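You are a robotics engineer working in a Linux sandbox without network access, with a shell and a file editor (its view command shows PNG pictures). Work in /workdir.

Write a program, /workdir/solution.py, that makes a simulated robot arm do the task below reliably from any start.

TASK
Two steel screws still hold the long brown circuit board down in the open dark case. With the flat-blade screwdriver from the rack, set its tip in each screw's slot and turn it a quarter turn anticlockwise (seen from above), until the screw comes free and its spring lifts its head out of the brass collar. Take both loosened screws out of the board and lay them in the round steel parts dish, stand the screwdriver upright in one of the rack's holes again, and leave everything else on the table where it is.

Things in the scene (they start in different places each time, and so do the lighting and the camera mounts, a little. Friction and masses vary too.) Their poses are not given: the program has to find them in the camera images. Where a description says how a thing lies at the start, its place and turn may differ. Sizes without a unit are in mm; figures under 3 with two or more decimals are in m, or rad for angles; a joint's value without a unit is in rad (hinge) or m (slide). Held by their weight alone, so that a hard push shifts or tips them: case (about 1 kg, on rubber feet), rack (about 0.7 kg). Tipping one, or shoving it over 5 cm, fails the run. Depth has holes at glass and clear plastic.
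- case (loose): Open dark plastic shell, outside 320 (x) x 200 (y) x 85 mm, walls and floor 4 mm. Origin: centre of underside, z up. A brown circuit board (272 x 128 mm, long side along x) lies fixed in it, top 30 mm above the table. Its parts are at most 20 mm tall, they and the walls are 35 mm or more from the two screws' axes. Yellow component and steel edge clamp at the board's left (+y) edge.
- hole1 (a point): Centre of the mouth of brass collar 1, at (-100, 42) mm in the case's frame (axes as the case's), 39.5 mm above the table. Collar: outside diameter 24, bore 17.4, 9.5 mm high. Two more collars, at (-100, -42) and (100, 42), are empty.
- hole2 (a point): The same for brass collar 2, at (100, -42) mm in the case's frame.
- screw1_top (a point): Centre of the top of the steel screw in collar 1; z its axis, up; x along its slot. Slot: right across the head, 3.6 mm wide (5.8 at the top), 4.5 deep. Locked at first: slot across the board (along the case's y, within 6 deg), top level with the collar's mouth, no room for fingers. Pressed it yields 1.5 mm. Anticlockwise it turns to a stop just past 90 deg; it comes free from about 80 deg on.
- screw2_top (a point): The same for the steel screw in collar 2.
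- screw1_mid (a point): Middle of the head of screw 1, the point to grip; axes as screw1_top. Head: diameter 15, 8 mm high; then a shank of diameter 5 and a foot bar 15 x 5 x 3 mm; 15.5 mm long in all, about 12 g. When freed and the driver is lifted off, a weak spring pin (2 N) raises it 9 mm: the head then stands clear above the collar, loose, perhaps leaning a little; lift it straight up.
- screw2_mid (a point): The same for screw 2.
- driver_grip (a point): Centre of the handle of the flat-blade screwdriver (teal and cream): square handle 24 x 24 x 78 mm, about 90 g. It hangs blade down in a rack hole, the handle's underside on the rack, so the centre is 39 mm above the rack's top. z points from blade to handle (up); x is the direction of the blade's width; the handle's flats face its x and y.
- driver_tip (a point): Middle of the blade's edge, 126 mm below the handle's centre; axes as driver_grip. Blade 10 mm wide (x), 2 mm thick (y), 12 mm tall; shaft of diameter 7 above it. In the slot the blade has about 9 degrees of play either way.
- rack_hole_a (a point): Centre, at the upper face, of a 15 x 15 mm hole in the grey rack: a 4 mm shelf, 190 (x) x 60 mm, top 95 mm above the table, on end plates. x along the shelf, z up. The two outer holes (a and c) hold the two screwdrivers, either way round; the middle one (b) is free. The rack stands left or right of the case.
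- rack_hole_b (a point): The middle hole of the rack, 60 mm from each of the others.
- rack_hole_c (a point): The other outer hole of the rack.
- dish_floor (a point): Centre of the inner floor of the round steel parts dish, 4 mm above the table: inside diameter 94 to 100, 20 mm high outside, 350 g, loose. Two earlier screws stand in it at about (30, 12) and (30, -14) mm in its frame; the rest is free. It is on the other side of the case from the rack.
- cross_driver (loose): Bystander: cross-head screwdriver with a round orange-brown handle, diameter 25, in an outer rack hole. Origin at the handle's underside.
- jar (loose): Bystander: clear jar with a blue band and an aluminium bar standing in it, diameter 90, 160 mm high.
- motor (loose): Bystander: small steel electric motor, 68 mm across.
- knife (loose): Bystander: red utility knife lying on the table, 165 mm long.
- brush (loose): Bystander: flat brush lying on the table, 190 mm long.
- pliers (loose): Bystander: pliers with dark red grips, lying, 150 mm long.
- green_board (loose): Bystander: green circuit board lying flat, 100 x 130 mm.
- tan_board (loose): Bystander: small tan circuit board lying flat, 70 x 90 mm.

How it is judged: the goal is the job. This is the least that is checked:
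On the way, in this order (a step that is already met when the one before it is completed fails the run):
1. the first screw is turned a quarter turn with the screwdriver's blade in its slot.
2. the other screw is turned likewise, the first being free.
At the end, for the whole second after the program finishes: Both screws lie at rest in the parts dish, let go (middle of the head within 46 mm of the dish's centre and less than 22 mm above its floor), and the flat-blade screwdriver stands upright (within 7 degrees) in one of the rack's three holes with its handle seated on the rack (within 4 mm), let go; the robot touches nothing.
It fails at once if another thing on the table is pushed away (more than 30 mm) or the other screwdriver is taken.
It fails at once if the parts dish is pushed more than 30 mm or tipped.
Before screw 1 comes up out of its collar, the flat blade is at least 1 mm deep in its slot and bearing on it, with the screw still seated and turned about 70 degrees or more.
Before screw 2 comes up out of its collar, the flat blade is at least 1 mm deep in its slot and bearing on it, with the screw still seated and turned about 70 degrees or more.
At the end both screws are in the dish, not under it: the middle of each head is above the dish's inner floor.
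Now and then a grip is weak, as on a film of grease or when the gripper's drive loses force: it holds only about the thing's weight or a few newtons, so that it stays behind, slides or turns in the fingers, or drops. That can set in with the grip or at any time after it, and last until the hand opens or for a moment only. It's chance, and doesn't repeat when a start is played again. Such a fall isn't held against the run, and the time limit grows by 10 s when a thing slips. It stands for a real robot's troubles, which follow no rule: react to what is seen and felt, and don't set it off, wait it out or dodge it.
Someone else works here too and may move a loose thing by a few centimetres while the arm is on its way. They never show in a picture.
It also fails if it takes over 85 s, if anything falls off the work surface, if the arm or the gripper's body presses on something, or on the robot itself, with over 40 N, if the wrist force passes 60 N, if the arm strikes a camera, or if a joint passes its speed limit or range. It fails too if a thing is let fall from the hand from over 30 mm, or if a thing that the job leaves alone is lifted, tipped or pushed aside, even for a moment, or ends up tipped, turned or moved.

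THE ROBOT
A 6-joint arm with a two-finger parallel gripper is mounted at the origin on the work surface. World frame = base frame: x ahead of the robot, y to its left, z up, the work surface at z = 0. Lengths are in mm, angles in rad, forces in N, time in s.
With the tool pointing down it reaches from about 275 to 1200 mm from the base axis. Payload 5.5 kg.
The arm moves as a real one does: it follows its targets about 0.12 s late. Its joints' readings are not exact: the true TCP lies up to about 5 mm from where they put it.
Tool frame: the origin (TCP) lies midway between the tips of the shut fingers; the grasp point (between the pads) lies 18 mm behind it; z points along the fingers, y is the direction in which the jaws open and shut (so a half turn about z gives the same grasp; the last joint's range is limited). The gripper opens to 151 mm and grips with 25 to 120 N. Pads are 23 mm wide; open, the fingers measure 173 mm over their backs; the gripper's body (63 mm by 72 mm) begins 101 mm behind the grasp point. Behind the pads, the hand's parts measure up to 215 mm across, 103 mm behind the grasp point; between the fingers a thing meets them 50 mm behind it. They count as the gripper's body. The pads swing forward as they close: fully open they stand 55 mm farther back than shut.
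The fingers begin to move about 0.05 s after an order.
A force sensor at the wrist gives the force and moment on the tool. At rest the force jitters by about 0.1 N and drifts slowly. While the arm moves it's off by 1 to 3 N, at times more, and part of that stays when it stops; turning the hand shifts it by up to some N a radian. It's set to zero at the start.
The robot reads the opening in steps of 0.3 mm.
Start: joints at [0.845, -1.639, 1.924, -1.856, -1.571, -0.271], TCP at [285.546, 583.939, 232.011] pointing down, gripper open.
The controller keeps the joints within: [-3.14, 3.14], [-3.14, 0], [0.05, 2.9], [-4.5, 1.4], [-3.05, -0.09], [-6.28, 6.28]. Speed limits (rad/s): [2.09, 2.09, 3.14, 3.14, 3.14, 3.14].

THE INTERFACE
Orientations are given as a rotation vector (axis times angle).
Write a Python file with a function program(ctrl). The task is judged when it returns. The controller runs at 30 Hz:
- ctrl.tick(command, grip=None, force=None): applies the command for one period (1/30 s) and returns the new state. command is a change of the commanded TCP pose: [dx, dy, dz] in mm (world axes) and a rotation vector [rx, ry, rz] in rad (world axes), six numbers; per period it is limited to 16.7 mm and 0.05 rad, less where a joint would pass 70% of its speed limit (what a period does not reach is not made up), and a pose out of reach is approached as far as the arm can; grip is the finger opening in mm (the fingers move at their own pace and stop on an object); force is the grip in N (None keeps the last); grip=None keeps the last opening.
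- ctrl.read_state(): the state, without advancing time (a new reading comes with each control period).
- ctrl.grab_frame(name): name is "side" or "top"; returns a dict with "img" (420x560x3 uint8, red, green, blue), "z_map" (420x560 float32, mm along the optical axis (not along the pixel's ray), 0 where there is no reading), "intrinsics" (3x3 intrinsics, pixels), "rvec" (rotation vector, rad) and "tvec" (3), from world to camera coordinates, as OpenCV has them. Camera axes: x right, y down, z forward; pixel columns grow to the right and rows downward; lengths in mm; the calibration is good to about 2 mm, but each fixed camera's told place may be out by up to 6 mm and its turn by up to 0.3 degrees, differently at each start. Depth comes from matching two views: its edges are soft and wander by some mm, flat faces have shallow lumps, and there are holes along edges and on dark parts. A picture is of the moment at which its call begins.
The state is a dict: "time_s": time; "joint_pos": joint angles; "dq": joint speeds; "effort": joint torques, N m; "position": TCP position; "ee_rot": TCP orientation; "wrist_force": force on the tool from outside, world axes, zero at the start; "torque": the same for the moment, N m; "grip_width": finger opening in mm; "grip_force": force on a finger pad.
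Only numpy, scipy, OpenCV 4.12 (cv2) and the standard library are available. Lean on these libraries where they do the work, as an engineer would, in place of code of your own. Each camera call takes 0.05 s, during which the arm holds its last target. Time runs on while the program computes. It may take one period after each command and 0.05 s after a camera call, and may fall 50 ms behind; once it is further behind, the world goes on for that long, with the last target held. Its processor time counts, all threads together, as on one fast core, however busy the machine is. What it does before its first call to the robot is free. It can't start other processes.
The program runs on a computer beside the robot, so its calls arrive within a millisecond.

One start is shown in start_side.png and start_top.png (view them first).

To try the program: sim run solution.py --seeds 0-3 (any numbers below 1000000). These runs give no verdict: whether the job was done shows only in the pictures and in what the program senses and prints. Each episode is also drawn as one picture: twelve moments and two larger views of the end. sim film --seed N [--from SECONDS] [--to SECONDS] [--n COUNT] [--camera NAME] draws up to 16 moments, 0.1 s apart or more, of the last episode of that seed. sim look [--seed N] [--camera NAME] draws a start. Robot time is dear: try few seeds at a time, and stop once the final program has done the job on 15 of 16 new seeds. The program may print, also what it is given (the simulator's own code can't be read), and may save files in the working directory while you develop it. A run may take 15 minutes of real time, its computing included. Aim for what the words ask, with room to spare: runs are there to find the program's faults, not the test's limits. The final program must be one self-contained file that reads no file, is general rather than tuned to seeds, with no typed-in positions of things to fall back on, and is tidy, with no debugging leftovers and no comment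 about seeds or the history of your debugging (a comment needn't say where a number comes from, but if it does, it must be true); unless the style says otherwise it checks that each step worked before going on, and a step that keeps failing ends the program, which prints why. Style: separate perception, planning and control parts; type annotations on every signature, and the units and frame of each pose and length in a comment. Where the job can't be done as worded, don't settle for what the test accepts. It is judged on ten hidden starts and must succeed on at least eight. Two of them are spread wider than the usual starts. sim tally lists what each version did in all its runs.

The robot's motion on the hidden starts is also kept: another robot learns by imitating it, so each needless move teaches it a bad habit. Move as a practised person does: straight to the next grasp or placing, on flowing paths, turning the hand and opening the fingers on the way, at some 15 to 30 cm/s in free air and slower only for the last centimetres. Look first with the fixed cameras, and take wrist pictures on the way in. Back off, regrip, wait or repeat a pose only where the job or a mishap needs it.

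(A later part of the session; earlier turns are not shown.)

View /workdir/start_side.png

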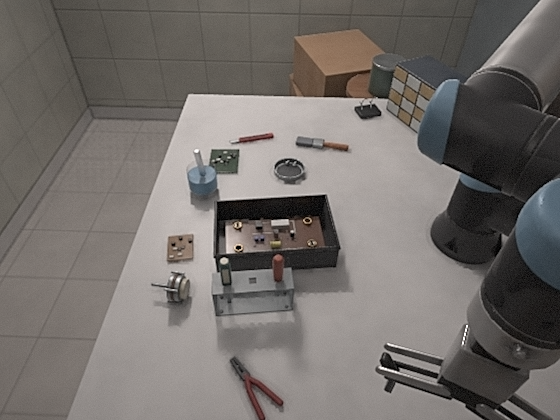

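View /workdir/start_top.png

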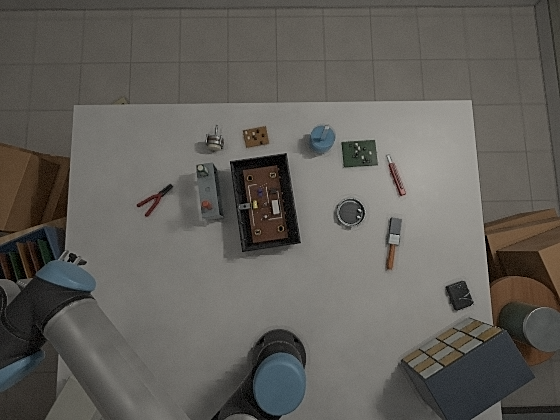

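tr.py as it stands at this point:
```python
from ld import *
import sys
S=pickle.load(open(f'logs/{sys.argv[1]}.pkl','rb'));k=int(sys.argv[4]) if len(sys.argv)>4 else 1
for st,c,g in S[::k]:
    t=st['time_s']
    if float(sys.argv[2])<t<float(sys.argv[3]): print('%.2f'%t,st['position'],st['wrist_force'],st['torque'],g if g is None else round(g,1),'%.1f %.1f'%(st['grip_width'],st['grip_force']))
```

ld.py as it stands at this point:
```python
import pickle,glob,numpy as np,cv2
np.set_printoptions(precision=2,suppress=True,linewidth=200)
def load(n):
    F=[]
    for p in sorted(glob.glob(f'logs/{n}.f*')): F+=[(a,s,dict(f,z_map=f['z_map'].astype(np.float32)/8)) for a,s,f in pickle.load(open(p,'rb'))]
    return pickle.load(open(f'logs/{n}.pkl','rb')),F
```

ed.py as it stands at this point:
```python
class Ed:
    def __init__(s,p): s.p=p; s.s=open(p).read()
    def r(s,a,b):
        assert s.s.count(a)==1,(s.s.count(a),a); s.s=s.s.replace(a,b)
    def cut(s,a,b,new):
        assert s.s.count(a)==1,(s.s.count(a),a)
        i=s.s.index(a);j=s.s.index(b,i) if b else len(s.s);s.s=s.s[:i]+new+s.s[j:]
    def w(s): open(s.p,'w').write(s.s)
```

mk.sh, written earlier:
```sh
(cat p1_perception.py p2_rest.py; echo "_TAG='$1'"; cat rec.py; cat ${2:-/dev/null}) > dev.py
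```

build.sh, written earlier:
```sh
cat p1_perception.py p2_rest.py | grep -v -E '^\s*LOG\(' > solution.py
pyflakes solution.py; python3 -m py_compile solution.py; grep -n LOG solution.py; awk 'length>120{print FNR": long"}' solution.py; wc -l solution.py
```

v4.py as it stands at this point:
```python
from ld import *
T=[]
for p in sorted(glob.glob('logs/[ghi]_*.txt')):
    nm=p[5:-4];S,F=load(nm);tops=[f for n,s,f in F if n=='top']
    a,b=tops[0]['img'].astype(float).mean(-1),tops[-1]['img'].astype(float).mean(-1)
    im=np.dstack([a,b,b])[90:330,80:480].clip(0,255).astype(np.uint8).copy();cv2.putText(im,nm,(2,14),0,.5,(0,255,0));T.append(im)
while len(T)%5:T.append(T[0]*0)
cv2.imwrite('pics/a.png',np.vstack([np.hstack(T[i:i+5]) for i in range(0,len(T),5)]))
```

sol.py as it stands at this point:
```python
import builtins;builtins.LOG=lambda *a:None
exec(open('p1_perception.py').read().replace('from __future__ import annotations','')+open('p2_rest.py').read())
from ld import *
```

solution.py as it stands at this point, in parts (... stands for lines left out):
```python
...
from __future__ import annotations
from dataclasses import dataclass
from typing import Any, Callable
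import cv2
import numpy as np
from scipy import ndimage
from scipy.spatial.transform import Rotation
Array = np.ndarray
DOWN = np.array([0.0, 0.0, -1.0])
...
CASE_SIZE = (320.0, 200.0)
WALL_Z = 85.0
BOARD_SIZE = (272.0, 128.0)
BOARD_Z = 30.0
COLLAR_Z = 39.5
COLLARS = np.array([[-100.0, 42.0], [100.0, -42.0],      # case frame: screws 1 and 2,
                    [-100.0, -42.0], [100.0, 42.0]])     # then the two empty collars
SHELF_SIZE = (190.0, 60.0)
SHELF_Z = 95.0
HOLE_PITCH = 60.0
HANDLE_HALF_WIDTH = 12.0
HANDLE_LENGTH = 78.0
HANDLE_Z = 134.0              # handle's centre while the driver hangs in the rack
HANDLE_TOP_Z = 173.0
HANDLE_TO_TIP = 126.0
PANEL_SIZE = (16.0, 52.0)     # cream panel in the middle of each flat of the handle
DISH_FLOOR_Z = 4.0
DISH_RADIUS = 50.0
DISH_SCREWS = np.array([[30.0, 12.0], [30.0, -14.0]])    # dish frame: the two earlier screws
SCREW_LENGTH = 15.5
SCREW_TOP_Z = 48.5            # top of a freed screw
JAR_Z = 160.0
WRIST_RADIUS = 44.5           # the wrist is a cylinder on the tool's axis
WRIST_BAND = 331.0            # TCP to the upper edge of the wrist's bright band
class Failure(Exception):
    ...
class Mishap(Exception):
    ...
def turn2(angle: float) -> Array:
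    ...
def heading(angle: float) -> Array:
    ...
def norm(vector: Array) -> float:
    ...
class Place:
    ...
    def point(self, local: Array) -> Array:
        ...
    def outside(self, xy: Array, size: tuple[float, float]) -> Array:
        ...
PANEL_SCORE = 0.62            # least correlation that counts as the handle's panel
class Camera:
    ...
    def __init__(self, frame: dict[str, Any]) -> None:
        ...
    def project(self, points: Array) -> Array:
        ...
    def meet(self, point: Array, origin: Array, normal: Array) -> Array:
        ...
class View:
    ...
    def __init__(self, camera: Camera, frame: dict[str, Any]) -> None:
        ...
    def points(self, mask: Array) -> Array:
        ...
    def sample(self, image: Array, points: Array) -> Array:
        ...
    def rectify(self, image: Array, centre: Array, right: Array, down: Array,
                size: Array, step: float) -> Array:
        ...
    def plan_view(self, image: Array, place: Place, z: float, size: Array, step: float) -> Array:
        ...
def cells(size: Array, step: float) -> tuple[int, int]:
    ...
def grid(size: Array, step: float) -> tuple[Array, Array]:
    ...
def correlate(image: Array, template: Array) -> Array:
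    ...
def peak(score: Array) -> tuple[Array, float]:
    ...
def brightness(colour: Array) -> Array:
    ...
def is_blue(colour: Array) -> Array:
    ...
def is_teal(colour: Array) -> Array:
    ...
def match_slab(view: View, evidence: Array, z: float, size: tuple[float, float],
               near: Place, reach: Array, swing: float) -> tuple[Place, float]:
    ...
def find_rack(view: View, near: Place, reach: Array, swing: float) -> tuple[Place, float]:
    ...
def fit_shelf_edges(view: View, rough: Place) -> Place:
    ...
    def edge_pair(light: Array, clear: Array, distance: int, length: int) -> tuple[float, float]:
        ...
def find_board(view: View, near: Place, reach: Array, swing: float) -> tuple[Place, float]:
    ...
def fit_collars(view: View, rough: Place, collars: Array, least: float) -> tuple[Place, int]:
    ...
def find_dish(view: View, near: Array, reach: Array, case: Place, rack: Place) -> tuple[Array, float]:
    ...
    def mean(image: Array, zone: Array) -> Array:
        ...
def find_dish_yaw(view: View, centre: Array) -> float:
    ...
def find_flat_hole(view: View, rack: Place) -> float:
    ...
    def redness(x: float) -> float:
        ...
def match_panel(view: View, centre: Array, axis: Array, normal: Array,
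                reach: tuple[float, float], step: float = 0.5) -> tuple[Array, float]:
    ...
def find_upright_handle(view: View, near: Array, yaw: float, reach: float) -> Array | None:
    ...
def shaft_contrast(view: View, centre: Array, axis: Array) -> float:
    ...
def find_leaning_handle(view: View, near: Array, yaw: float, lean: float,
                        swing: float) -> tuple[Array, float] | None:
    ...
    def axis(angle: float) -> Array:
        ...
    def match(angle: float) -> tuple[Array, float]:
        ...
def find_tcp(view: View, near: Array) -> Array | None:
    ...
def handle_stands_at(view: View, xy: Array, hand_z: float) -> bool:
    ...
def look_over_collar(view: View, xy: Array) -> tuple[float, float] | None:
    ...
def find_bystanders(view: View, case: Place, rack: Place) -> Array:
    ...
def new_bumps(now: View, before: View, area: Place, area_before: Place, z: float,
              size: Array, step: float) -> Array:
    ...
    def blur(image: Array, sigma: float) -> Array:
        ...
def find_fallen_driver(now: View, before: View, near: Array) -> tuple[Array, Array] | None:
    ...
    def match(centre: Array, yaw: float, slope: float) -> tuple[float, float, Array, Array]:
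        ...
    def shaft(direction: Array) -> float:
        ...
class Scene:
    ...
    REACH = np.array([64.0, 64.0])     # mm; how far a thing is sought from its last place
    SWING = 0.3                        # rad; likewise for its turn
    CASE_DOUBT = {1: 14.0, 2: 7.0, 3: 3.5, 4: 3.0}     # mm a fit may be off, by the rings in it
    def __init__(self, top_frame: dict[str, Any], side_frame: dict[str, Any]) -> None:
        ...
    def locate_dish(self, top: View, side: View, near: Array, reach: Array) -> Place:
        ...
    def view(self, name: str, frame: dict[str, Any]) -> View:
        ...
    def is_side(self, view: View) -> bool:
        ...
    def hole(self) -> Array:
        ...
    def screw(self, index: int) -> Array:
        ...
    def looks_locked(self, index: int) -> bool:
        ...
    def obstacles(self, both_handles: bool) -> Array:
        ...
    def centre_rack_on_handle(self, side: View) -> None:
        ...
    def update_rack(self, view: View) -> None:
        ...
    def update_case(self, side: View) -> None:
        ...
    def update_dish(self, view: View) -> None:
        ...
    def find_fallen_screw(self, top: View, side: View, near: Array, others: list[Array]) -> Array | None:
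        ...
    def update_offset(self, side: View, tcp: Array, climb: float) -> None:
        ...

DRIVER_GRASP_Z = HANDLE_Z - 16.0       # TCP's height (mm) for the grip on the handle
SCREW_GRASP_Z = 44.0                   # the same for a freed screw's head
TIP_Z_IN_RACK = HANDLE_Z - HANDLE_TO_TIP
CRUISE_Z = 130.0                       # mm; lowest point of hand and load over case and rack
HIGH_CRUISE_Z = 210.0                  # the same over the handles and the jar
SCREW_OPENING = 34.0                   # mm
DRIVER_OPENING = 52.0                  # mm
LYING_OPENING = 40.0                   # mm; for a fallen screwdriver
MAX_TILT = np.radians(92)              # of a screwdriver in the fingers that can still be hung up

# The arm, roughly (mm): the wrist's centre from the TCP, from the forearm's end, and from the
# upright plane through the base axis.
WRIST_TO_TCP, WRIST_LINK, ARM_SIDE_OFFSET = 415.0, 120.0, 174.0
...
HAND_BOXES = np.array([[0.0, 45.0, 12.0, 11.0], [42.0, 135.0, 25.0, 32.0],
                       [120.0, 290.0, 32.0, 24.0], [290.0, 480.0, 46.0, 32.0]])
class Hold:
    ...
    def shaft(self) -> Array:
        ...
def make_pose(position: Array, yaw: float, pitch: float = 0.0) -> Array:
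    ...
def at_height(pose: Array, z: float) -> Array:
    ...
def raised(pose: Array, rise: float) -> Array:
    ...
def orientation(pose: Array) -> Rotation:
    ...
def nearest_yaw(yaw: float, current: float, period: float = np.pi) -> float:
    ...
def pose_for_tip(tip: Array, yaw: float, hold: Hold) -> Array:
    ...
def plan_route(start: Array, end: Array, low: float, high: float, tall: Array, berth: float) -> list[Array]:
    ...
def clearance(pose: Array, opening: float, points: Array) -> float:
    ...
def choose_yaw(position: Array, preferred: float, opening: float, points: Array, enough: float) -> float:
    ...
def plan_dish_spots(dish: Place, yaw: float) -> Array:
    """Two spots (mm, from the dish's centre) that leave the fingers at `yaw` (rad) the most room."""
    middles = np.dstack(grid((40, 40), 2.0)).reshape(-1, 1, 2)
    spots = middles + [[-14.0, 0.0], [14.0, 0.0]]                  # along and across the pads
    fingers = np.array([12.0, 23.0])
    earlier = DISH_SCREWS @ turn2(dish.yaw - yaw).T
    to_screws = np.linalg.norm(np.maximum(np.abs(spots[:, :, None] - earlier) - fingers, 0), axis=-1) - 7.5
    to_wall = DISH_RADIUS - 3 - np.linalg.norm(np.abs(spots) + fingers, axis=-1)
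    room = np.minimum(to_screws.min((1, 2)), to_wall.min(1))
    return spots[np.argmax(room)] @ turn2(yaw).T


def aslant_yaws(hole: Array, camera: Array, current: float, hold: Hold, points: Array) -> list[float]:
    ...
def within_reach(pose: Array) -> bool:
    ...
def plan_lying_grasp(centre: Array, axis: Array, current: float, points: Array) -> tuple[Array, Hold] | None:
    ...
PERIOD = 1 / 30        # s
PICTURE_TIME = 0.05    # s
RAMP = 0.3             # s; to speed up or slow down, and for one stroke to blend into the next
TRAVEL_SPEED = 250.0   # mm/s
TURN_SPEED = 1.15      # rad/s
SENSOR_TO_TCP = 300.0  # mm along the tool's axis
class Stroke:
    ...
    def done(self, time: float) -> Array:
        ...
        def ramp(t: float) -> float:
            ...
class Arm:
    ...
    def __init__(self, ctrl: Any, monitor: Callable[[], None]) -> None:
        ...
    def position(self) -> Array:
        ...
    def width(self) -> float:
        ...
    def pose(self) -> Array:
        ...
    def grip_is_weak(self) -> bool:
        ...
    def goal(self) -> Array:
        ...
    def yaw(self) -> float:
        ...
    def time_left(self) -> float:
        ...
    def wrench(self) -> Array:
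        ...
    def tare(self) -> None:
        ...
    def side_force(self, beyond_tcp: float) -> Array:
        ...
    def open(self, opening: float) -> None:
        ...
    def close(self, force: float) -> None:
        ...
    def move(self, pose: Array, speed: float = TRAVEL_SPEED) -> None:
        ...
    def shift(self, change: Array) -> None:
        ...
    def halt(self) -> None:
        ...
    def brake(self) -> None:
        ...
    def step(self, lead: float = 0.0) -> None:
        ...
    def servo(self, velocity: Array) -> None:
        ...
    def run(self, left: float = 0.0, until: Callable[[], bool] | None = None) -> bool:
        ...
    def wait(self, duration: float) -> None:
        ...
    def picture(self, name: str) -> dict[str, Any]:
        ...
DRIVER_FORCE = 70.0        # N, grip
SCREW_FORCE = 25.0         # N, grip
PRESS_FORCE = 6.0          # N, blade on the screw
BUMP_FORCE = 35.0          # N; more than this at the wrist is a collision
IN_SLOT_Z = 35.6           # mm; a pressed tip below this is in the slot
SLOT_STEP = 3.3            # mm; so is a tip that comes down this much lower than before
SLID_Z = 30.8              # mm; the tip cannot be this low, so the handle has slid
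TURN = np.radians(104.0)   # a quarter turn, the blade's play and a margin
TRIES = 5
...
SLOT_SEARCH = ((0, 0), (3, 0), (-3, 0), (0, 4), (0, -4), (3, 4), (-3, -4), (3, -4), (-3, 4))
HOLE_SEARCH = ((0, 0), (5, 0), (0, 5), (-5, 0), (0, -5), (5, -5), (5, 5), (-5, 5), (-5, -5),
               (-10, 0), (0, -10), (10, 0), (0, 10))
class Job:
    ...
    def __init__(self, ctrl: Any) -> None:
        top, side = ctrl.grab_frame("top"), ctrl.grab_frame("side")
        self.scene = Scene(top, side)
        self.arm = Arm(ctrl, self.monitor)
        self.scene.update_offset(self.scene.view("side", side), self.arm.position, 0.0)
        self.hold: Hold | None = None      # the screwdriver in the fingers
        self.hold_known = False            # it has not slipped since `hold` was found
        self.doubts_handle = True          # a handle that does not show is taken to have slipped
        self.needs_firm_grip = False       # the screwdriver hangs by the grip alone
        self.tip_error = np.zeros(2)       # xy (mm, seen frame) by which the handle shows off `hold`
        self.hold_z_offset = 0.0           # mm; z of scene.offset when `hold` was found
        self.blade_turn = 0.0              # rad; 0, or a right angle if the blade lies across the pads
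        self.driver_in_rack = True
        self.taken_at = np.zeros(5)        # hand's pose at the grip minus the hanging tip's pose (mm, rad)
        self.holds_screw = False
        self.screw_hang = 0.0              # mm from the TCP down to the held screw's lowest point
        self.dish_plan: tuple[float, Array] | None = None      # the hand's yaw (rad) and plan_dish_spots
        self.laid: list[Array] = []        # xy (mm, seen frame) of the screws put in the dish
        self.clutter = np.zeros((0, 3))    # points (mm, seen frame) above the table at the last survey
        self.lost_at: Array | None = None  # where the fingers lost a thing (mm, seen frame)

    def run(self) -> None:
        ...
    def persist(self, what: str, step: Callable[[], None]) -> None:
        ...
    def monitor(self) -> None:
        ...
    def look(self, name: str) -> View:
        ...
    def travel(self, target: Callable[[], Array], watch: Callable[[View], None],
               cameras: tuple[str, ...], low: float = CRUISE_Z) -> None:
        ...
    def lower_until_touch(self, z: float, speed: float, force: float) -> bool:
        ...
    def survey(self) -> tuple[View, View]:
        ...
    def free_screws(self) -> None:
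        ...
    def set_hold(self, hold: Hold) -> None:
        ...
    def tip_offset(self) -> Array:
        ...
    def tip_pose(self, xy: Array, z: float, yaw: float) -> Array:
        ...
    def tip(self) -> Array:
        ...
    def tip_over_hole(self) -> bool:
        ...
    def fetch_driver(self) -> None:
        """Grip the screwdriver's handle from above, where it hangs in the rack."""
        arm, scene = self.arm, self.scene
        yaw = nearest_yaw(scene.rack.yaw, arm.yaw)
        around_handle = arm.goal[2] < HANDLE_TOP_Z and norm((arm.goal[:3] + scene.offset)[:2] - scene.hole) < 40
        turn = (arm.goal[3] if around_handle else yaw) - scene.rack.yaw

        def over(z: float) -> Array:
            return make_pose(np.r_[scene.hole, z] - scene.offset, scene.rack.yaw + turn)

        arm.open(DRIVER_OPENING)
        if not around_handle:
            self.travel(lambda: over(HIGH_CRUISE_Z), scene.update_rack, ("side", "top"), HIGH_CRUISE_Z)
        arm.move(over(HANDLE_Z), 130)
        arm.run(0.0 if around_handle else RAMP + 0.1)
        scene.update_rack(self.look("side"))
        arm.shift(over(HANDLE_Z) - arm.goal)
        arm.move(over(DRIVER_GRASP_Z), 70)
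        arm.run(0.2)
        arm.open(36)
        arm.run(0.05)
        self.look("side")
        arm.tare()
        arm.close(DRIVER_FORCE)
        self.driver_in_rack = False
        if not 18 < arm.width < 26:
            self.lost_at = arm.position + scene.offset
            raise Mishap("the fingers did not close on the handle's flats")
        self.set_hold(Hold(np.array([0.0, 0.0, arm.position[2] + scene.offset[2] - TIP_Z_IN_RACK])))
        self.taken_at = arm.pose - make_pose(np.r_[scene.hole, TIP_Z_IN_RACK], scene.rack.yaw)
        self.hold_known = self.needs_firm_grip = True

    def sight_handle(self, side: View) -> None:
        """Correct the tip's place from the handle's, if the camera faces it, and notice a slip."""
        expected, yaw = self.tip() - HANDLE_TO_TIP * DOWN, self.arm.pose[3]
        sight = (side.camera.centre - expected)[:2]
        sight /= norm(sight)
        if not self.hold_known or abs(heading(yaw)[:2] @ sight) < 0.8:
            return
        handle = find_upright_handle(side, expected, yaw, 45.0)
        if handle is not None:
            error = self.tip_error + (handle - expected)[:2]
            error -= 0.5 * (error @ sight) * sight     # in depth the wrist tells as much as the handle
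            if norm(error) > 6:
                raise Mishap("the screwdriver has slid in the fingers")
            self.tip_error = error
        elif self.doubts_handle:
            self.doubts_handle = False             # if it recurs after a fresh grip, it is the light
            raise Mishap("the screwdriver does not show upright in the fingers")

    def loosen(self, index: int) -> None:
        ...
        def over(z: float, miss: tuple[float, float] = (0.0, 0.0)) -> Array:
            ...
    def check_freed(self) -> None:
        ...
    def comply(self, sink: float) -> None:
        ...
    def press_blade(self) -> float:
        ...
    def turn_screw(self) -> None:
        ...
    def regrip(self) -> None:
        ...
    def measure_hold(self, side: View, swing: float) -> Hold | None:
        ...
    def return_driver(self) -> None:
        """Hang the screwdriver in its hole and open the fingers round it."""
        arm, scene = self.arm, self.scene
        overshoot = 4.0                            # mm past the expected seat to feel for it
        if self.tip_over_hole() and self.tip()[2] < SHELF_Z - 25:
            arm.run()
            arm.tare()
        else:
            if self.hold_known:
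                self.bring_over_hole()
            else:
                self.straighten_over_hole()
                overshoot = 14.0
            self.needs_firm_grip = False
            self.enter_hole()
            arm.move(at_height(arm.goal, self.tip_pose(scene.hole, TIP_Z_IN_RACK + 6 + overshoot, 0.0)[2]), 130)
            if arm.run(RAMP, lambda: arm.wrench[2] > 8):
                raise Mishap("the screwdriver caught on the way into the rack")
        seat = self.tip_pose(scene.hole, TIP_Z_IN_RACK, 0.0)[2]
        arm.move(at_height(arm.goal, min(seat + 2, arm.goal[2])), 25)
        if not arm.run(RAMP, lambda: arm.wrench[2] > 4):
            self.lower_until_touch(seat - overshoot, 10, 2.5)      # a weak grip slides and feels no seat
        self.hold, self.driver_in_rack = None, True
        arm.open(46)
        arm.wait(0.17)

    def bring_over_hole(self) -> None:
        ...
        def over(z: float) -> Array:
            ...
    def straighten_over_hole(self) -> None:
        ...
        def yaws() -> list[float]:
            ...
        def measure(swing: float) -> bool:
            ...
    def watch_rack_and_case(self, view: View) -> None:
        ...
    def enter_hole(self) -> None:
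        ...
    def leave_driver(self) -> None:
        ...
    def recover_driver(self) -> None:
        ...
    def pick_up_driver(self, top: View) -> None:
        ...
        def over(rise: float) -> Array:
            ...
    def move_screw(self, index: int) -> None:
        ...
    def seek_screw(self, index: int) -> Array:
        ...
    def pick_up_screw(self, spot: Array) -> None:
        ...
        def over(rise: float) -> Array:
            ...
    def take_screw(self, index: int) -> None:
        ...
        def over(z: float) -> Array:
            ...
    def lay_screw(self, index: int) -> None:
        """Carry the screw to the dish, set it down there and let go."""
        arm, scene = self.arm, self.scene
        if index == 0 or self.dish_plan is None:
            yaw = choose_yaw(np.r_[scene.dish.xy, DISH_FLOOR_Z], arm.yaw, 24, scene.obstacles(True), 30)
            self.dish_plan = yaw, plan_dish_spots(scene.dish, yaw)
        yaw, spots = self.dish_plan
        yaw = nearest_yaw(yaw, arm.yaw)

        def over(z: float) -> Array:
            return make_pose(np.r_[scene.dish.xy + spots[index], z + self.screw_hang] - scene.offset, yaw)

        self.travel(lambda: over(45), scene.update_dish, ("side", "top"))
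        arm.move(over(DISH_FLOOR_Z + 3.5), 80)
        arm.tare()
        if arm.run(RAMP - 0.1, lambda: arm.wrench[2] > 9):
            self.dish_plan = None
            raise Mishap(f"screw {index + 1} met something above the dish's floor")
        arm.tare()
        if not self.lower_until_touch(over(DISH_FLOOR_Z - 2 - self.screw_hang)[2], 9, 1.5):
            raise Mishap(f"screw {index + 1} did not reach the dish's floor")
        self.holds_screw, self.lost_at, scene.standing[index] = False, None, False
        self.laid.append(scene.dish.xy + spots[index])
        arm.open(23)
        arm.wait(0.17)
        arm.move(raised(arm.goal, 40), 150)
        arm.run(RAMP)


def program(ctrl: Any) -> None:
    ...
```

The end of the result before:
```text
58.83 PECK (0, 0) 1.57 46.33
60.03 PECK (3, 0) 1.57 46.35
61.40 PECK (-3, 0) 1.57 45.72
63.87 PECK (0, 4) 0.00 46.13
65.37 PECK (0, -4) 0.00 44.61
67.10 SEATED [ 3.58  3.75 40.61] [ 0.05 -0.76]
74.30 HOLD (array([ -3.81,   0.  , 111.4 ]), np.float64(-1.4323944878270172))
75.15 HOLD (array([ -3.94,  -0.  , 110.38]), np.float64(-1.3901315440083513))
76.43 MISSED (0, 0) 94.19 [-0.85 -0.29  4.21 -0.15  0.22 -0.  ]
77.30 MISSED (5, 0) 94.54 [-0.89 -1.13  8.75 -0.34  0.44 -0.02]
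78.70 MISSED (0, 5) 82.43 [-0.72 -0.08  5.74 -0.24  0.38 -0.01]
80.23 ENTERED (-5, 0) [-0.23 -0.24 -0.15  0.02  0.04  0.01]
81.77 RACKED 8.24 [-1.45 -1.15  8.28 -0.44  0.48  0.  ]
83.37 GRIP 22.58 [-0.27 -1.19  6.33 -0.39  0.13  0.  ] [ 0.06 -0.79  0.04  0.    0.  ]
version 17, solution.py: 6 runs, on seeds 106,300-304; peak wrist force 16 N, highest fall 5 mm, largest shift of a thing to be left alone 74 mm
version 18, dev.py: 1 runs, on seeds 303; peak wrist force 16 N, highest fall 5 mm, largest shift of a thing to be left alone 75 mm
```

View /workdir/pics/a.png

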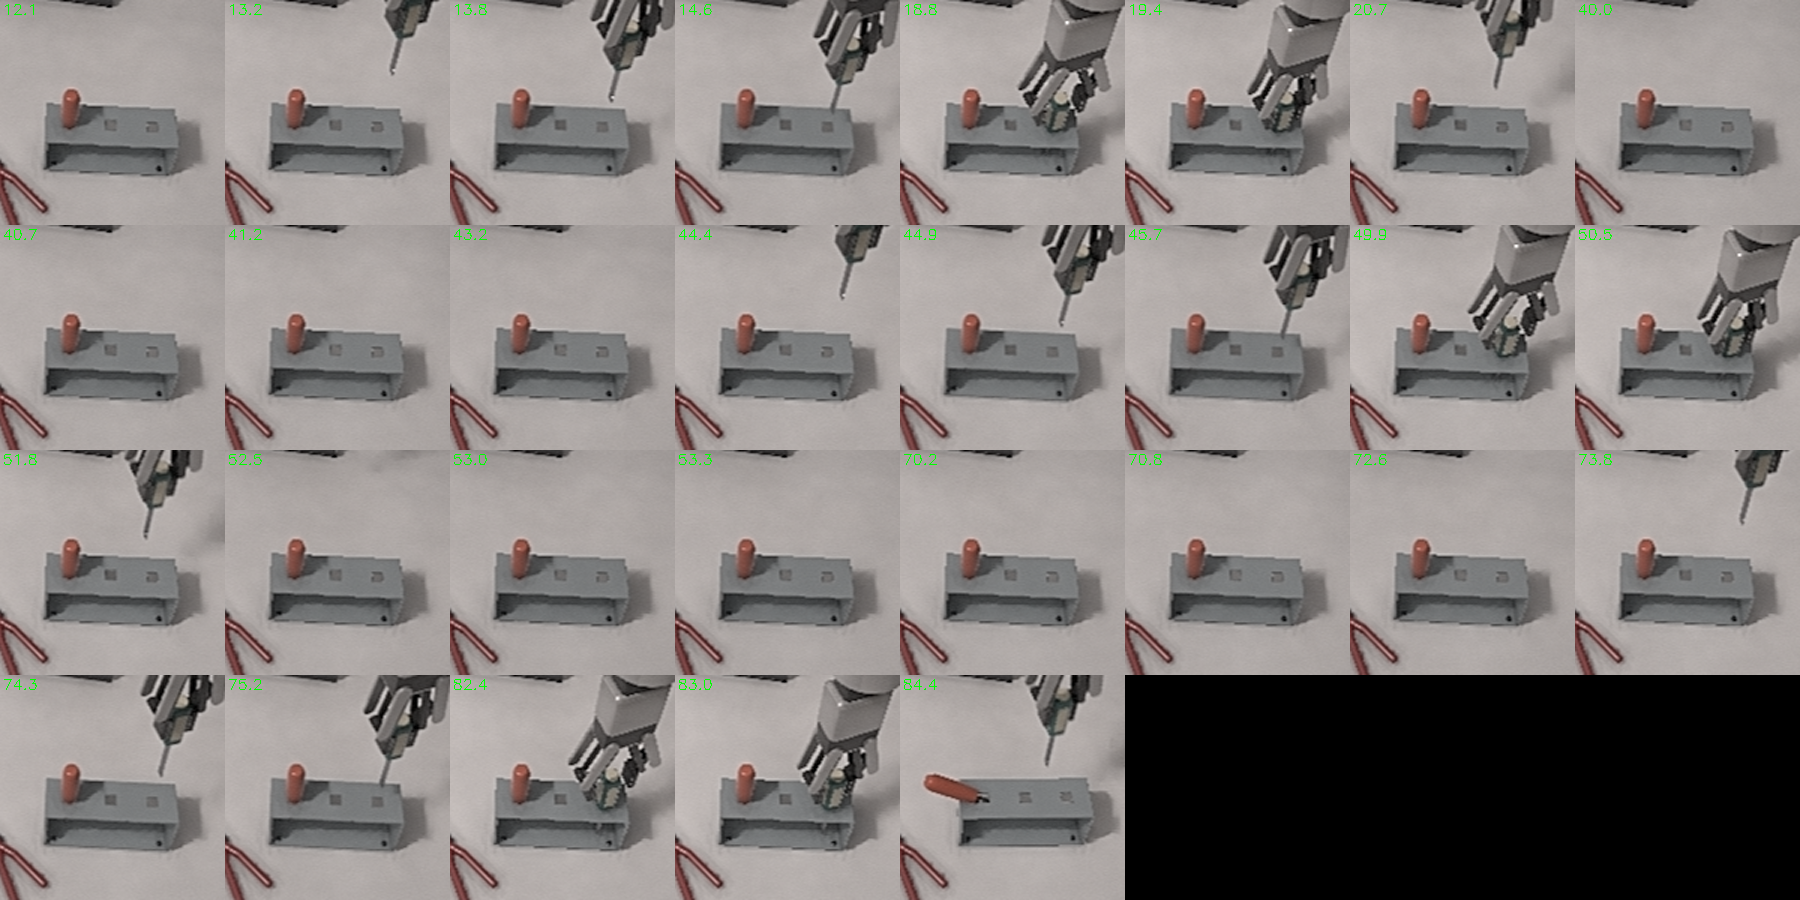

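```bash
cd /workdir && python3 tr.py m_55220 83.2 84.3 1 | cut -c1-130; cat > v16.py <<'EOF'
from ld import *
for p in sorted(glob.glob('logs/[ghijlmn]_*.txt')):
    n=p[5:-4];S=pickle.load(open(f'logs/{n}.pkl','rb'));t=np.array([s[0]['time_s'] for s in S]);P=np.array([s[0]['position'] for s in S]);W=np.array([np.r_[s[0]['wrist_force'],s[0]['torque']] for s in S])
    for l in open(p):
        w=l.split()
        if len(w)>2 and w[1]=='GRIP' and float(w[2])>5:
            i=np.argmin(abs(t-float(w[0])));b=W[i-16:i-12].mean(0);j=np.arange(i,min(i+30,len(t)));tz=P[j,2]-P[i,2]+8
            m=j[(tz>70)&(tz<100)];e=j[(tz>12)&(tz<45)]
            if len(m) and len(e): print(n,w[0],'early side',((W[e,3:5]-b[3:5]).mean(0)/.31),'cross minFz %.1f'%(W[m,2].min()-b[2]),'maxM %.2f'%abs(W[m,3:5]-b[3:5]).max())
EOF
python3 v16.py
```

```text
83.23 [359.96 378.26 118.34] [-4.19  1.55  5.11] [ 0.19 -0.16  0.1 ] 21.5 25.2 6.2
83.27 [360.19 378.38 118.57] [-6.85 -1.16 14.58] [-0.8   0.93  0.1 ] 0.0 23.6 41.1
83.30 [360.37 378.46 118.79] [-5.78 -1.34  9.17] [-0.82  0.73  0.12] 0.0 22.6 67.7
83.33 [360.43 378.49 118.86] [-4.94 -0.03  6.51] [-0.37  0.21  0.12] 0.0 22.6 68.2
83.37 [360.44 378.45 118.84] [-4.98 -0.21  6.65] [-0.38  0.19  0.11] 0.0 22.6 68.2
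83.40 [360.45 378.46 118.88] [-4.66 -0.08  6.82] [-0.37  0.18  0.11] 0.0 22.6 68.2
83.43 [360.42 378.48 118.85] [-4.66  0.07  6.2 ] [-0.29  0.1   0.11] 0.0 22.6 68.2
83.47 [360.4  378.45 118.93] [-3.74  0.57  2.68] [-0.11 -0.23  0.1 ] 0.0 22.6 68.1
83.50 [360.14 378.32 119.04] [-4.5   0.84 -1.34] [-0.01  0.04  0.11] 0.0 22.6 68.3
83.53 [359.87 378.22 119.59] [-4.73  0.85 -1.76] [0.01 0.07 0.11] 0.0 22.6 68.3
83.57 [359.68 378.11 120.99] [-4.33  0.74 -2.2 ] [0.   0.06 0.11] 0.0 22.6 68.4
83.60 [359.58 378.04 123.33] [-4.25  0.92 -3.09] [0.   0.05 0.11] 0.0 22.6 68.4
83.63 [359.49 378.03 126.78] [-4.85  0.79 -1.92] [0.02 0.06 0.11] 0.0 22.6 68.4
83.67 [359.48 378.   131.31] [-4.84  0.82 -2.58] [0.01 0.06 0.11] 0.0 22.6 68.4
83.70 [359.53 378.04 136.83] [-5.48  0.7  -2.51] [0.   0.06 0.12] 0.0 22.6 68.4
83.73 [359.59 378.08 143.08] [-4.91  0.88 -1.8 ] [0.   0.04 0.11] 0.0 22.6 68.4
83.77 [359.69 378.13 149.87] [-4.31  1.05 -1.56] [0.03 0.05 0.11] 0.0 22.6 68.4
83.80 [359.82 378.2  156.97] [-4.86  0.3  -0.49] [0.02 0.05 0.11] 0.0 22.6 68.4
83.83 [359.92 378.27 164.24] [-4.55  0.86 -0.56] [0.02 0.05 0.12] 0.0 22.6 68.4
83.87 [360.   378.28 171.55] [-4.26  1.39 -0.75] [0.03 0.04 0.11] 0.0 22.6 68.4
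83.90 [360.01 378.31 178.88] [-4.44  1.64 -1.08] [0.02 0.05 0.11] 0.0 22.6 68.4
83.93 [360.04 378.32 186.21] [-4.17  1.01 -0.93] [0.01 0.05 0.11] 0.0 22.6 68.4
83.97 [360.   378.33 193.5 ] [-3.12  1.72 -6.25] [ 0.03 -0.54  0.09] 0.0 22.2 71.9
84.00 [359.87 378.14 200.54] [-4.56  1.27 -4.59] [ 0.06 -0.17  0.1 ] 0.0 22.2 72.2
84.03 [359.94 377.97 207.72] [-3.19  1.2  -5.86] [ 0.16 -0.84  0.11] 0.0 22.2 71.9
84.07 [360.19 377.47 214.63] [-4.13  2.39 -4.81] [ 0.25 -0.24  0.11] 0.0 22.2 72.0
84.10 [360.52 376.37 220.96] [-6.17  3.57 -3.77] [0.49 0.18 0.12] 0.0 22.2 72.1
84.13 [361.23 374.38 226.6 ] [-5.55  2.89  1.42] [0.34 0.14 0.11] 0.0 22.2 72.5
84.17 [362.27 371.33 231.29] [-6.05  3.63  1.14] [0.38 0.14 0.11] 0.0 22.2 72.5
84.20 [363.65 367.11 234.93] [-5.35  3.4   1.13] [0.36 0.13 0.11] 0.0 22.2 68.7
84.23 [365.22 361.74 237.4 ] [-5.24  3.35  0.57] [0.35 0.17 0.11] 0.0 22.2 69.6
84.27 [367.05 355.41 238.96] [-5.82  2.72  1.03] [0.25 0.12 0.12] 0.0 22.2 69.3
g_23101 5.67 early side [ 0.02 -0.01] cross minFz -0.9 maxM 0.06
g_23101 16.93 early side [-0.01 -0.08] cross minFz -1.0 maxM 0.08
g_23101 50.38 early side [-0.02 -0.05] cross minFz -1.8 maxM 0.06
g_23101 74.94 early side [-0.01 -0.08] cross minFz -1.8 maxM 0.07
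g_35378 5.15 early side [0.02 0.04] cross minFz -1.4 maxM 0.08
g_41327 3.58 early side [-0.01  0.01] cross minFz -1.3 maxM 0.04
g_49094 5.30 early side [0.01 0.03] cross minFz -1.2 maxM 0.05
g_61700 5.30 early side [0.01 0.01] cross minFz -1.1 maxM 0.11
g_61700 37.48 early side [0.02 0.01] cross minFz -1.1 maxM 0.12
g_63114 5.42 early side [ 0.02 -0.  ] cross minFz 0.1 maxM 0.05
h_23101 5.61 early side [-0.02 -0.  ] cross minFz -1.0 maxM 0.08
h_38182 4.98 early side [-0.01  0.01] cross minFz -0.8 maxM 0.12
h_42223 5.31 early side [-0.05 -0.03] cross minFz -0.1 maxM 0.09
h_54723 2.74 early side [ 0.02 -0.  ] cross minFz -0.8 maxM 0.06
h_61700 5.25 early side [ 0.02 -0.04] cross minFz -1.5 maxM 0.11
h_64797 5.50 early side [-0.    0.02] cross minFz -1.3 maxM 0.09
h_64797 24.77 early side [-0.03 -0.05] cross minFz -1.6 maxM 0.08
i_29025 5.63 early side [-0.01 -0.01] cross minFz -0.4 maxM 0.07
i_38065 2.82 early side [-0.01 -0.02] cross minFz -1.1 maxM 0.05
i_54723 2.72 early side [ 0.03 -0.05] cross minFz -0.9 maxM 0.05
i_56313 3.37 early side [-0.01  0.01] cross minFz -1.0 maxM 0.10
i_57271 2.77 early side [-0.01 -0.02] cross minFz -0.5 maxM 0.07
i_64797 5.43 early side [-0.01 -0.  ] cross minFz -1.0 maxM 0.08
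j_27185 5.15 early side [-0.   -0.02] cross minFz -0.7 maxM 0.08
j_41388 3.07 early side [-0.01 -0.02] cross minFz -0.4 maxM 0.11
j_41388 25.58 early side [-0.03  0.02] cross minFz -1.4 maxM 0.10
j_48351 2.85 early side [-0.01 -0.07] cross minFz -0.9 maxM 0.05
j_50281 5.49 early side [0.01 0.02] cross minFz -0.7 maxM 0.10
l_41388 3.06 early side [ 0.   -0.01] cross minFz -1.0 maxM 0.10
l_41388 60.71 early side [-0.    0.02] cross minFz -1.8 maxM 0.10
l_50281 5.38 early side [0.01 0.03] cross minFz -1.6 maxM 0.10
l_50281 25.83 early side [-0.03 -0.02] cross minFz -2.0 maxM 0.12
m_55220 2.67 early side [-0.01 -0.03] cross minFz -1.5 maxM 0.10
m_55220 19.73 early side [-0.03  0.  ] cross minFz -2.0 maxM 0.09
m_55220 50.83 early side [-0.09 -0.02] cross minFz -2.2 maxM 0.07
m_55220 83.37 early side [-0.01  0.02] cross minFz -7.0 maxM 0.88
n_41388 3.03 early side [-0.   -0.02] cross minFz -0.3 maxM 0.10
n_41388 10.75 early side [-0.01  0.05] cross minFz -1.7 maxM 0.10
n_48351 2.85 early side [-0.01 -0.06] cross minFz -3.7 maxM 0.20
n_48351 10.48 early side [ 0.04 -0.01] cross minFz -1.9 maxM 0.04
n_50281 5.37 early side [0.01 0.01] cross minFz -1.1 maxM 0.11
n_50281 13.10 early side [0.02 0.02] cross minFz -2.6 maxM 0.09
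n_55220 2.65 early side [-0.   -0.02] cross minFz -1.2 maxM 0.10
n_55220 10.17 early side [-0.04  0.03] cross minFz -1.3 maxM 0.06
```

```bash
cd /workdir && cat > v17.py <<'EOF'
from sol import *
def room(rel,half=14,f=(12,23)):
    middles = np.dstack(grid((50, 50), 1.0)).reshape(-1, 1, 2);spots = middles + [[-half, 0.0], [half, 0.0]];fingers=np.array(f,float)
    earlier = DISH_SCREWS @ turn2(rel).T
    a = np.linalg.norm(np.maximum(np.abs(spots[:, :, None] - earlier) - fingers, 0), axis=-1) - 7.5
    b = DISH_RADIUS - 3 - np.linalg.norm(np.abs(spots) + fingers, axis=-1)
    r=np.minimum(a.min((1, 2)), b.min(1));return r.max()
for h,f in((14,(12,23)),(11,(12,23)),(14,(12,20)),(12,(12,20))): print(h,f,[round(room(np.radians(d),h,f),1) for d in range(0,91,10)])
T=[]
for pth in sorted(glob.glob('logs/[hi]_*.txt')):
  nm=pth[5:-4];S,F=load(nm);sc=Scene(F[0][2],F[1][2]);R=[]
  for v in (sc.first_side,sc.view('side',F[-1][2])): R.append(v.plan_view(v.colour,Place(sc.dish.xy,np.pi),14,(120,120),.8)[::-1])
  a=np.vstack(R).clip(0,255).astype(np.uint8);cv2.putText(a,nm,(2,12),0,.4,(255,0,0));T.append(a)
cv2.imwrite('pics/a.png',(np.hstack(T)[...,::-1]*1.3).clip(0,255).astype(np.uint8))
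EOF
python3 v17.py; python3 tr.py i_56313 27.7 28.7 2 | cut -c1-130
```

View /workdir/pics/a.png

```text
14 (12, 23) [np.float64(5.1), np.float64(4.0), np.float64(2.6), np.float64(3.1), np.float64(3.8), np.float64(3.6), np.float64(3.2), np.float64(3.9), np.float64(5.6), np.float64(6.5)]
11 (12, 23) [np.float64(7.6), np.float64(6.8), np.float64(5.1), np.float64(4.9), np.float64(5.5), np.float64(5.5), np.float64(5.1), np.float64(4.9), np.float64(6.6), np.float64(7.6)]
14 (12, 20) [np.float64(5.8), np.float64(4.9), np.float64(3.9), np.float64(4.9), np.float64(5.5), np.float64(5.2), np.float64(4.5), np.float64(6.5), np.float64(8.1), np.float64(9.5)]
12 (12, 20) [np.float64(7.6), np.float64(6.7), np.float64(5.2), np.float64(6.0), np.float64(6.5), np.float64(6.5), np.float64(5.8), np.float64(7.0), np.float64(8.6), np.float64(10.1)]
27.73 [ 479.11 -316.97   47.86] [-1.19 -0.62 -0.81] [-0.    0.04 -0.01] 0.0 10.3 25.0
27.80 [ 479.06 -317.07   42.41] [-1.02 -0.11 -0.14] [-0.01  0.03 -0.01] 0.0 10.3 25.0
27.87 [ 479.08 -317.13   37.09] [-0.83  0.16 -0.16] [-0.01  0.03 -0.01] 0.0 10.3 25.0
27.93 [ 479.08 -317.1    31.76] [-0.99 -0.58 -0.34] [-0.02  0.02 -0.02] 0.0 10.3 25.0
28.00 [ 479.01 -317.03   26.76] [-0.67 -0.57 -0.62] [-0.01  0.03 -0.02] 0.0 10.3 25.0
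28.07 [ 478.95 -317.02   22.84] [-0.87 -0.4  -0.53] [-0.01  0.02 -0.02] 0.0 10.3 25.0
28.13 [ 478.91 -316.97   20.32] [-0.52 -0.56  0.25] [ 0.03  0.02 -0.01] 0.0 10.3 25.3
28.20 [ 479.1  -317.11   19.26] [-0.19 -0.3   2.26] [ 0.09 -0.12 -0.01] 23 10.3 26.1
28.27 [ 478.97 -316.99   19.12] [-0.62 -0.09  0.19] [ 0.01  0.04 -0.01] 23 16.6 0.0
28.33 [ 478.99 -317.01   19.47] [-0.29 -0.47  0.58] [-0.02  0.01 -0.02] 23 22.9 0.0
28.40 [ 478.99 -317.02   19.61] [-0.44 -0.44  0.44] [-0.01  0.   -0.01] 23 22.9 0.0
28.47 [ 478.9 -316.9   19.9] [-0.48  0.03 -0.28] [-0.01  0.02 -0.  ] 23 22.9 0.0
28.53 [ 478.86 -316.84   21.49] [-1.28 -0.12 -0.89] [-0.01  0.01 -0.  ] 23 22.9 0.0
28.60 [ 478.78 -316.77   25.52] [-0.78 -0.44 -1.08] [-0.    0.03 -0.  ] 23 22.9 0.0
28.67 [ 478.73 -316.72   32.32] [-1.18 -0.09 -1.  ] [-0.01  0.03 -0.02] 34.0 24.6 0.0
```

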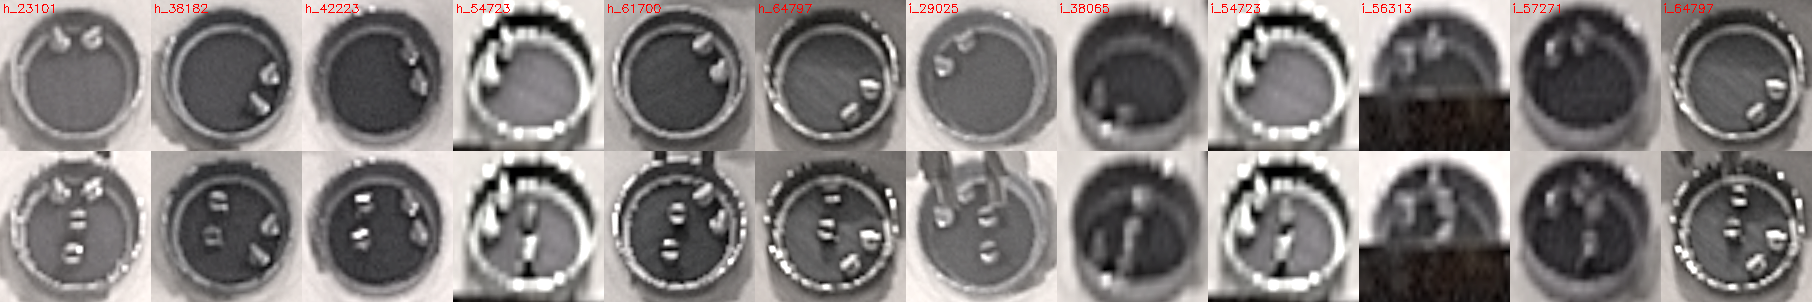

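```bash
cd /workdir && cat > fix15.py <<'EOF'
from ed import Ed
e=Ed('p2_rest.py')
e.r("[[-14.0, 0.0], [14.0, 0.0]]  ","[[-11.5, 0.0], [11.5, 0.0]]  ")
e.r("    fingers = np.array([12.0, 23.0])\n","    fingers = np.array([12.0, 11.0 + RELEASE_OPENING / 2])         # half size of the opened pair\n")
e.r("np.dstack(grid((40, 40), 2.0)).reshape(-1, 1, 2)","np.dstack(grid((40, 40), 1.0)).reshape(-1, 1, 2)")
e.r("room = np.minimum(to_screws.min((1, 2)), to_wall.min(1))","room = np.minimum(to_screws.min((1, 2)) - 2, to_wall.min(1))   # the screws are easier to disturb")
e.r('''DRIVER_OPENING = 52.0 ''','''RELEASE_OPENING = 20.0                 # mm; to let go of a screw in the dish
DRIVER_OPENING = 52.0 ''')
e.r("arm.open(23)","arm.open(RELEASE_OPENING)")
e.r('''            yaw = choose_yaw(np.r_[scene.dish.xy, DISH_FLOOR_Z], arm.yaw, 24, scene.obstacles(True), 30)
''','''            square = nearest_yaw(scene.dish.yaw, arm.yaw, np.pi / 2)       # roomiest beside the earlier screws
            yaw = choose_yaw(np.r_[scene.dish.xy, DISH_FLOOR_Z], square, 24, scene.obstacles(True), 30)
''')
e.r('''        self.taken_at = np.zeros(5) ''','''        self.hangs_off_centre = False      # it may, having been hung up after a slip
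        self.taken_at = np.zeros(5) ''')
e.r('''        self.hold_known = self.needs_firm_grip = True
''','''        self.hold_known = self.needs_firm_grip = True
        if self.hangs_off_centre:
            self.ease_out()

    def ease_out(self) -> None:
        """Feel the blade's shoulders up into the hole; caught under the shelf they would lift the rack."""
        arm, scene = self.arm, self.scene
        below = at_height(arm.goal, self.tip_pose(scene.hole, SHELF_Z - 21, 0.0)[2])
        along_blade = np.r_[heading(below[3] + self.blade_turn), 0.0, 0.0]
        for aside in (0.0, 2.5, -2.5):
            arm.move(below + aside * along_blade, 130)
            arm.run()
            arm.wait(0.1)
            arm.tare()
            arm.move(raised(arm.goal, 12), 20)
            if not arm.run(0.1, lambda: arm.wrench[2] < -2.2):
                self.taken_at += aside * along_blade
                LOG('EASED', aside, arm.wrench)
                return
        raise Mishap("the blade catches under the shelf")
''')
e.r('''                overshoot = 14.0
''','''                overshoot, self.hangs_off_centre = 14.0, True
''')
e.w()
EOF
python3 fix15.py; sh build.sh; sed -i 's/^_CFG=.*/_CFG={55220:(80,4),56313:(999,0),41388:(102,4),38065:(999,0)}/' f4.py; sh mk.sh o f4.py; sim run dev.py --seeds 20,21,303,2 | cut -c1-150; sim tally | tail -3
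```

```text
1686 solution.py
seed 20: ran (35.53 s, 0.16 s of it while the program computed)
  peaks (forces smoothed over 0.04 s; joint_speed as a share of its limit): {'wrist_N': 9.96, 'joint_speed': 0.61}
  printed:
    Done: both screws are in the dish and the screwdriver stands in the rack
    LOG logs/o_56313 t=34.0
    3.37 GRIP 21.91 [ 0.17 -0.14  4.72  0.04 -0.14  0.  ] [0.82 0.01 0.17 0.   0.  ]
    7.23 SEATED [ 0.18 -0.03 33.37] [-1.38  0.92]
    12.53 SEATED [ 0.07 -0.04 33.99] [-1.14  0.01]
    17.67 ENTERED (0, 0) [ 0.03 -0.13  0.26 -0.04 -0.02  0.  ]
    19.00 RACKED 7.97 [-0.33 -0.15  8.23 -0.11  0.42  0.  ]
    22.72 SCREW 10.29 [-0.05 -0.15  1.37  0.03 -0.15  0.01] [ 0.09 -0.02 44.08]
    26.03 LAID [ 0.74 -1.29 15.73] [ 0.25  0.32  2.81  0.17 -0.01  0.01] 10.29 120.00
    29.40 SCREW 10.62 [-0.78  0.44  1.64  0.03 -0.01  0.  ] [ 0.04 -0.02 44.05]
    32.75 LAID [-10.74  18.66  14.82] [-0.11  0.32  1.76  0.08  0.02  0.01] 10.62 120.00
seed 21: ran (38.23 s, 0.08 s of it while the program computed)
  peaks (forces smoothed over 0.04 s; joint_speed as a share of its limit): {'wrist_N': 9.48, 'joint_speed': 0.57}
  printed:
    Done: both screws are in the dish and the screwdriver stands in the rack
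    LOG logs/o_38065 t=36.8
    2.82 GRIP 21.91 [ 0.53  0.16  4.55  0.08 -0.09 -0.  ] [-0.03 -0.18  0.06  0.    0.  ]
    6.75 SEATED [ 0.26  0.04 33.8 ] [-0.39 -0.11]
    12.02 SEATED [ 0.14 -0.01 34.34] [-0.38 -0.25]
    17.28 ENTERED (0, 0) [ 0.2   0.12 -0.11 -0.03 -0.03 -0.  ]
    18.62 RACKED 7.99 [-0.67 -0.2   8.24 -0.16  0.3   0.01]
    22.20 SCREW 10.96 [-0.32 -0.56  1.46 -0.   -0.05 -0.01] [ 0.07 -0.03 44.03]
    26.72 LAID [-12.31 -17.59  15.69] [-0.59  0.4   1.55  0.09  0.02  0.  ] 10.96 55.00
    31.18 SCREW 11.29 [ 0.04 -0.26  1.9   0.01 -0.04  0.01] [ 0.13 -0.02 44.09]
    35.53 LAID [ 0.88  1.21 15.12] [ 0.1   0.37  2.72  0.15  0.06 -0.  ] 11.29 55.00
seed 303: ran (47.12 s, 0.15 s of it while the program computed)
  peaks (forces smoothed over 0.04 s; joint_speed as a share of its limit): {'wrist_N': 9.93, 'joint_speed': 0.43}
  printed:
    3.4 s: the grip went weak
    32.2 s: the grip went weak
    Done: both screws are in the dish and the screwdriver stands in the rack
    LOG logs/o_55220 t=45.7
    2.66 GRIP 22.91 [-0.56 -0.23  7.13 -0.11  0.19  0.01] [ 0.46 -0.23  0.01 -0.    0.  ]
    3.26 INJECT [357.88 381.75  82.68]
    4.31 HOLD (array([ -1.56,  -0.  , 110.38]), np.float64(-0.16529983248437718))
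    5.16 HOLD (array([ -1.56,  -0.  , 109.83]), np.float64(-0.6545812709531283))
    7.04 ENTERED (0, 0) [-0.06 -0.86 -0.18 -0.02  0.01  0.02]
    8.54 RACKED 8.47 [-0.22 -0.45  3.65  0.15  0.07  0.01]
    10.14 GRIP 22.58 [-0.58  0.03  7.11 -0.08  0.16 -0.01] [0.39 0.6  0.15 0.   0.  ]
    11.91 EASED 0.00 [ 0.02 -0.09 -0.27  0.   -0.   -0.  ]
    15.91 SEATED [ 0.27 -0.03 33.41] [-0.8  -0.78]
    21.21 SEATED [ 0.03  0.04 34.14] [-2.3   1.32]
    26.81 ENTERED (0, 0) [ 0.5  -0.7   0.28 -0.05 -0.03  0.01]
    28.14 RACKED 7.97 [-1.35 -0.69  9.6  -0.35  0.59 -0.  ]
    32.02 SCREW 10.29 [-0.29 -0.35  1.5   0.01 -0.01 -0.  ] [ 0.05 -0.05 44.03]
    33.09 SCREW 10.29 [-0.25  0.08  0.08  0.01  0.05 -0.  ] [ 0.03  0.   43.99]
    36.94 LAID [-13.96  -4.28  15.43] [-1.65  0.99  7.33  0.42  0.46 -0.01] 10.29 55.00
    40.74 SCREW 10.29 [ 0.64  0.18  0.79  0.04 -0.03  0.  ] [ 0.05 -0.05 44.03]
    44.36 LAID [-0.73 14.53 14.86] [-1.55  1.23  8.32  0.47  0.46 -0.01] 10.29 55.00
seed 2: ran (44.97 s, 0.05 s of it while the program computed)
  peaks (forces smoothed over 0.04 s; joint_speed as a share of its limit): {'wrist_N': 9.56, 'joint_speed': 0.41}
  printed:
    3.8 s: the grip went weak
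    Done: both screws are in the dish and the screwdriver stands in the rack
    LOG logs/o_41388 t=43.6
    3.03 GRIP 22.24 [ 0.47 -0.1   5.18  0.05 -0.08  0.01] [-0.03 -0.32  0.17 -0.    0.  ]
    3.73 INJECT [571.89 404.19 104.17]
    4.85 HOLD (array([ -3.16,  -0.  , 111.6 ]), np.float64(-1.508305965214598))
    5.70 HOLD (array([ -2.84,  -0.  , 111.61]), np.float64(-1.256025072490665))
    7.58 ENTERED (0, 0) [ 0.09 -0.17  0.25 -0.01 -0.01  0.  ]
    9.28 RACKED 6.54 [-0.15 -1.59  6.09 -0.38  0.18 -0.  ]
    10.88 GRIP 21.91 [ 0.12 -0.26  4.09 -0.   -0.05  0.  ] [ 0.83 -0.3   0.11  0.    0.  ]
    12.65 EASED 0.00 [-0.6  -0.18 -0.63  0.02 -0.   -0.  ]
    16.22 SEATED [ 0.2  -0.06 32.77] [-1.06 -0.14]
    21.55 SEATED [ 0.05  0.02 33.54] [-1.94  0.96]
    26.95 ENTERED (0, 0) [-0.22 -0.41  0.31 -0.04 -0.01  0.  ]
    28.28 RACKED 7.96 [-1.36 -0.85  7.88 -0.27  0.48 -0.  ]
    32.17 SCREW 10.29 [ 0.29  0.94  1.58  0.03 -0.13 -0.01] [ 0.11 -0.04 44.06]
    35.78 LAID [ 1.14  0.95 16.  ] [ 0.12  0.47  1.85  0.02  0.03 -0.01] 10.29 -140.00
    39.15 SCREW 10.62 [ 0.28  0.48  0.89 -0.06 -0.13 -0.01] [ 0.07 -0.06 44.05]
    42.27 LAID [-16.47 -13.85  17.2 ] [ 0.02  0.31  3.87  0.17  0.17 -0.  ] 9.96 -140.00
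seed 2 drawn, picture: /workdir/pics/film_127_2.png
seed 20 drawn, picture: /workdir/pics/film_127_20.png
seed 21 drawn, picture: /workdir/pics/film_127_21.png
seed 303 drawn, picture: /workdir/pics/film_127_303.png
4 run
version 21, solution.py: 6 runs, on seeds 500-505; peak wrist force 11 N, highest fall 0 mm, largest shift of a thing to be left alone 0 mm
version 22, dev.py: 4 runs, on seeds 2,20-21,303; peak wrist force 10 N, highest fall 0 mm, largest shift of a thing to be left alone 0 mm
The program as it stands hasn't run.
```

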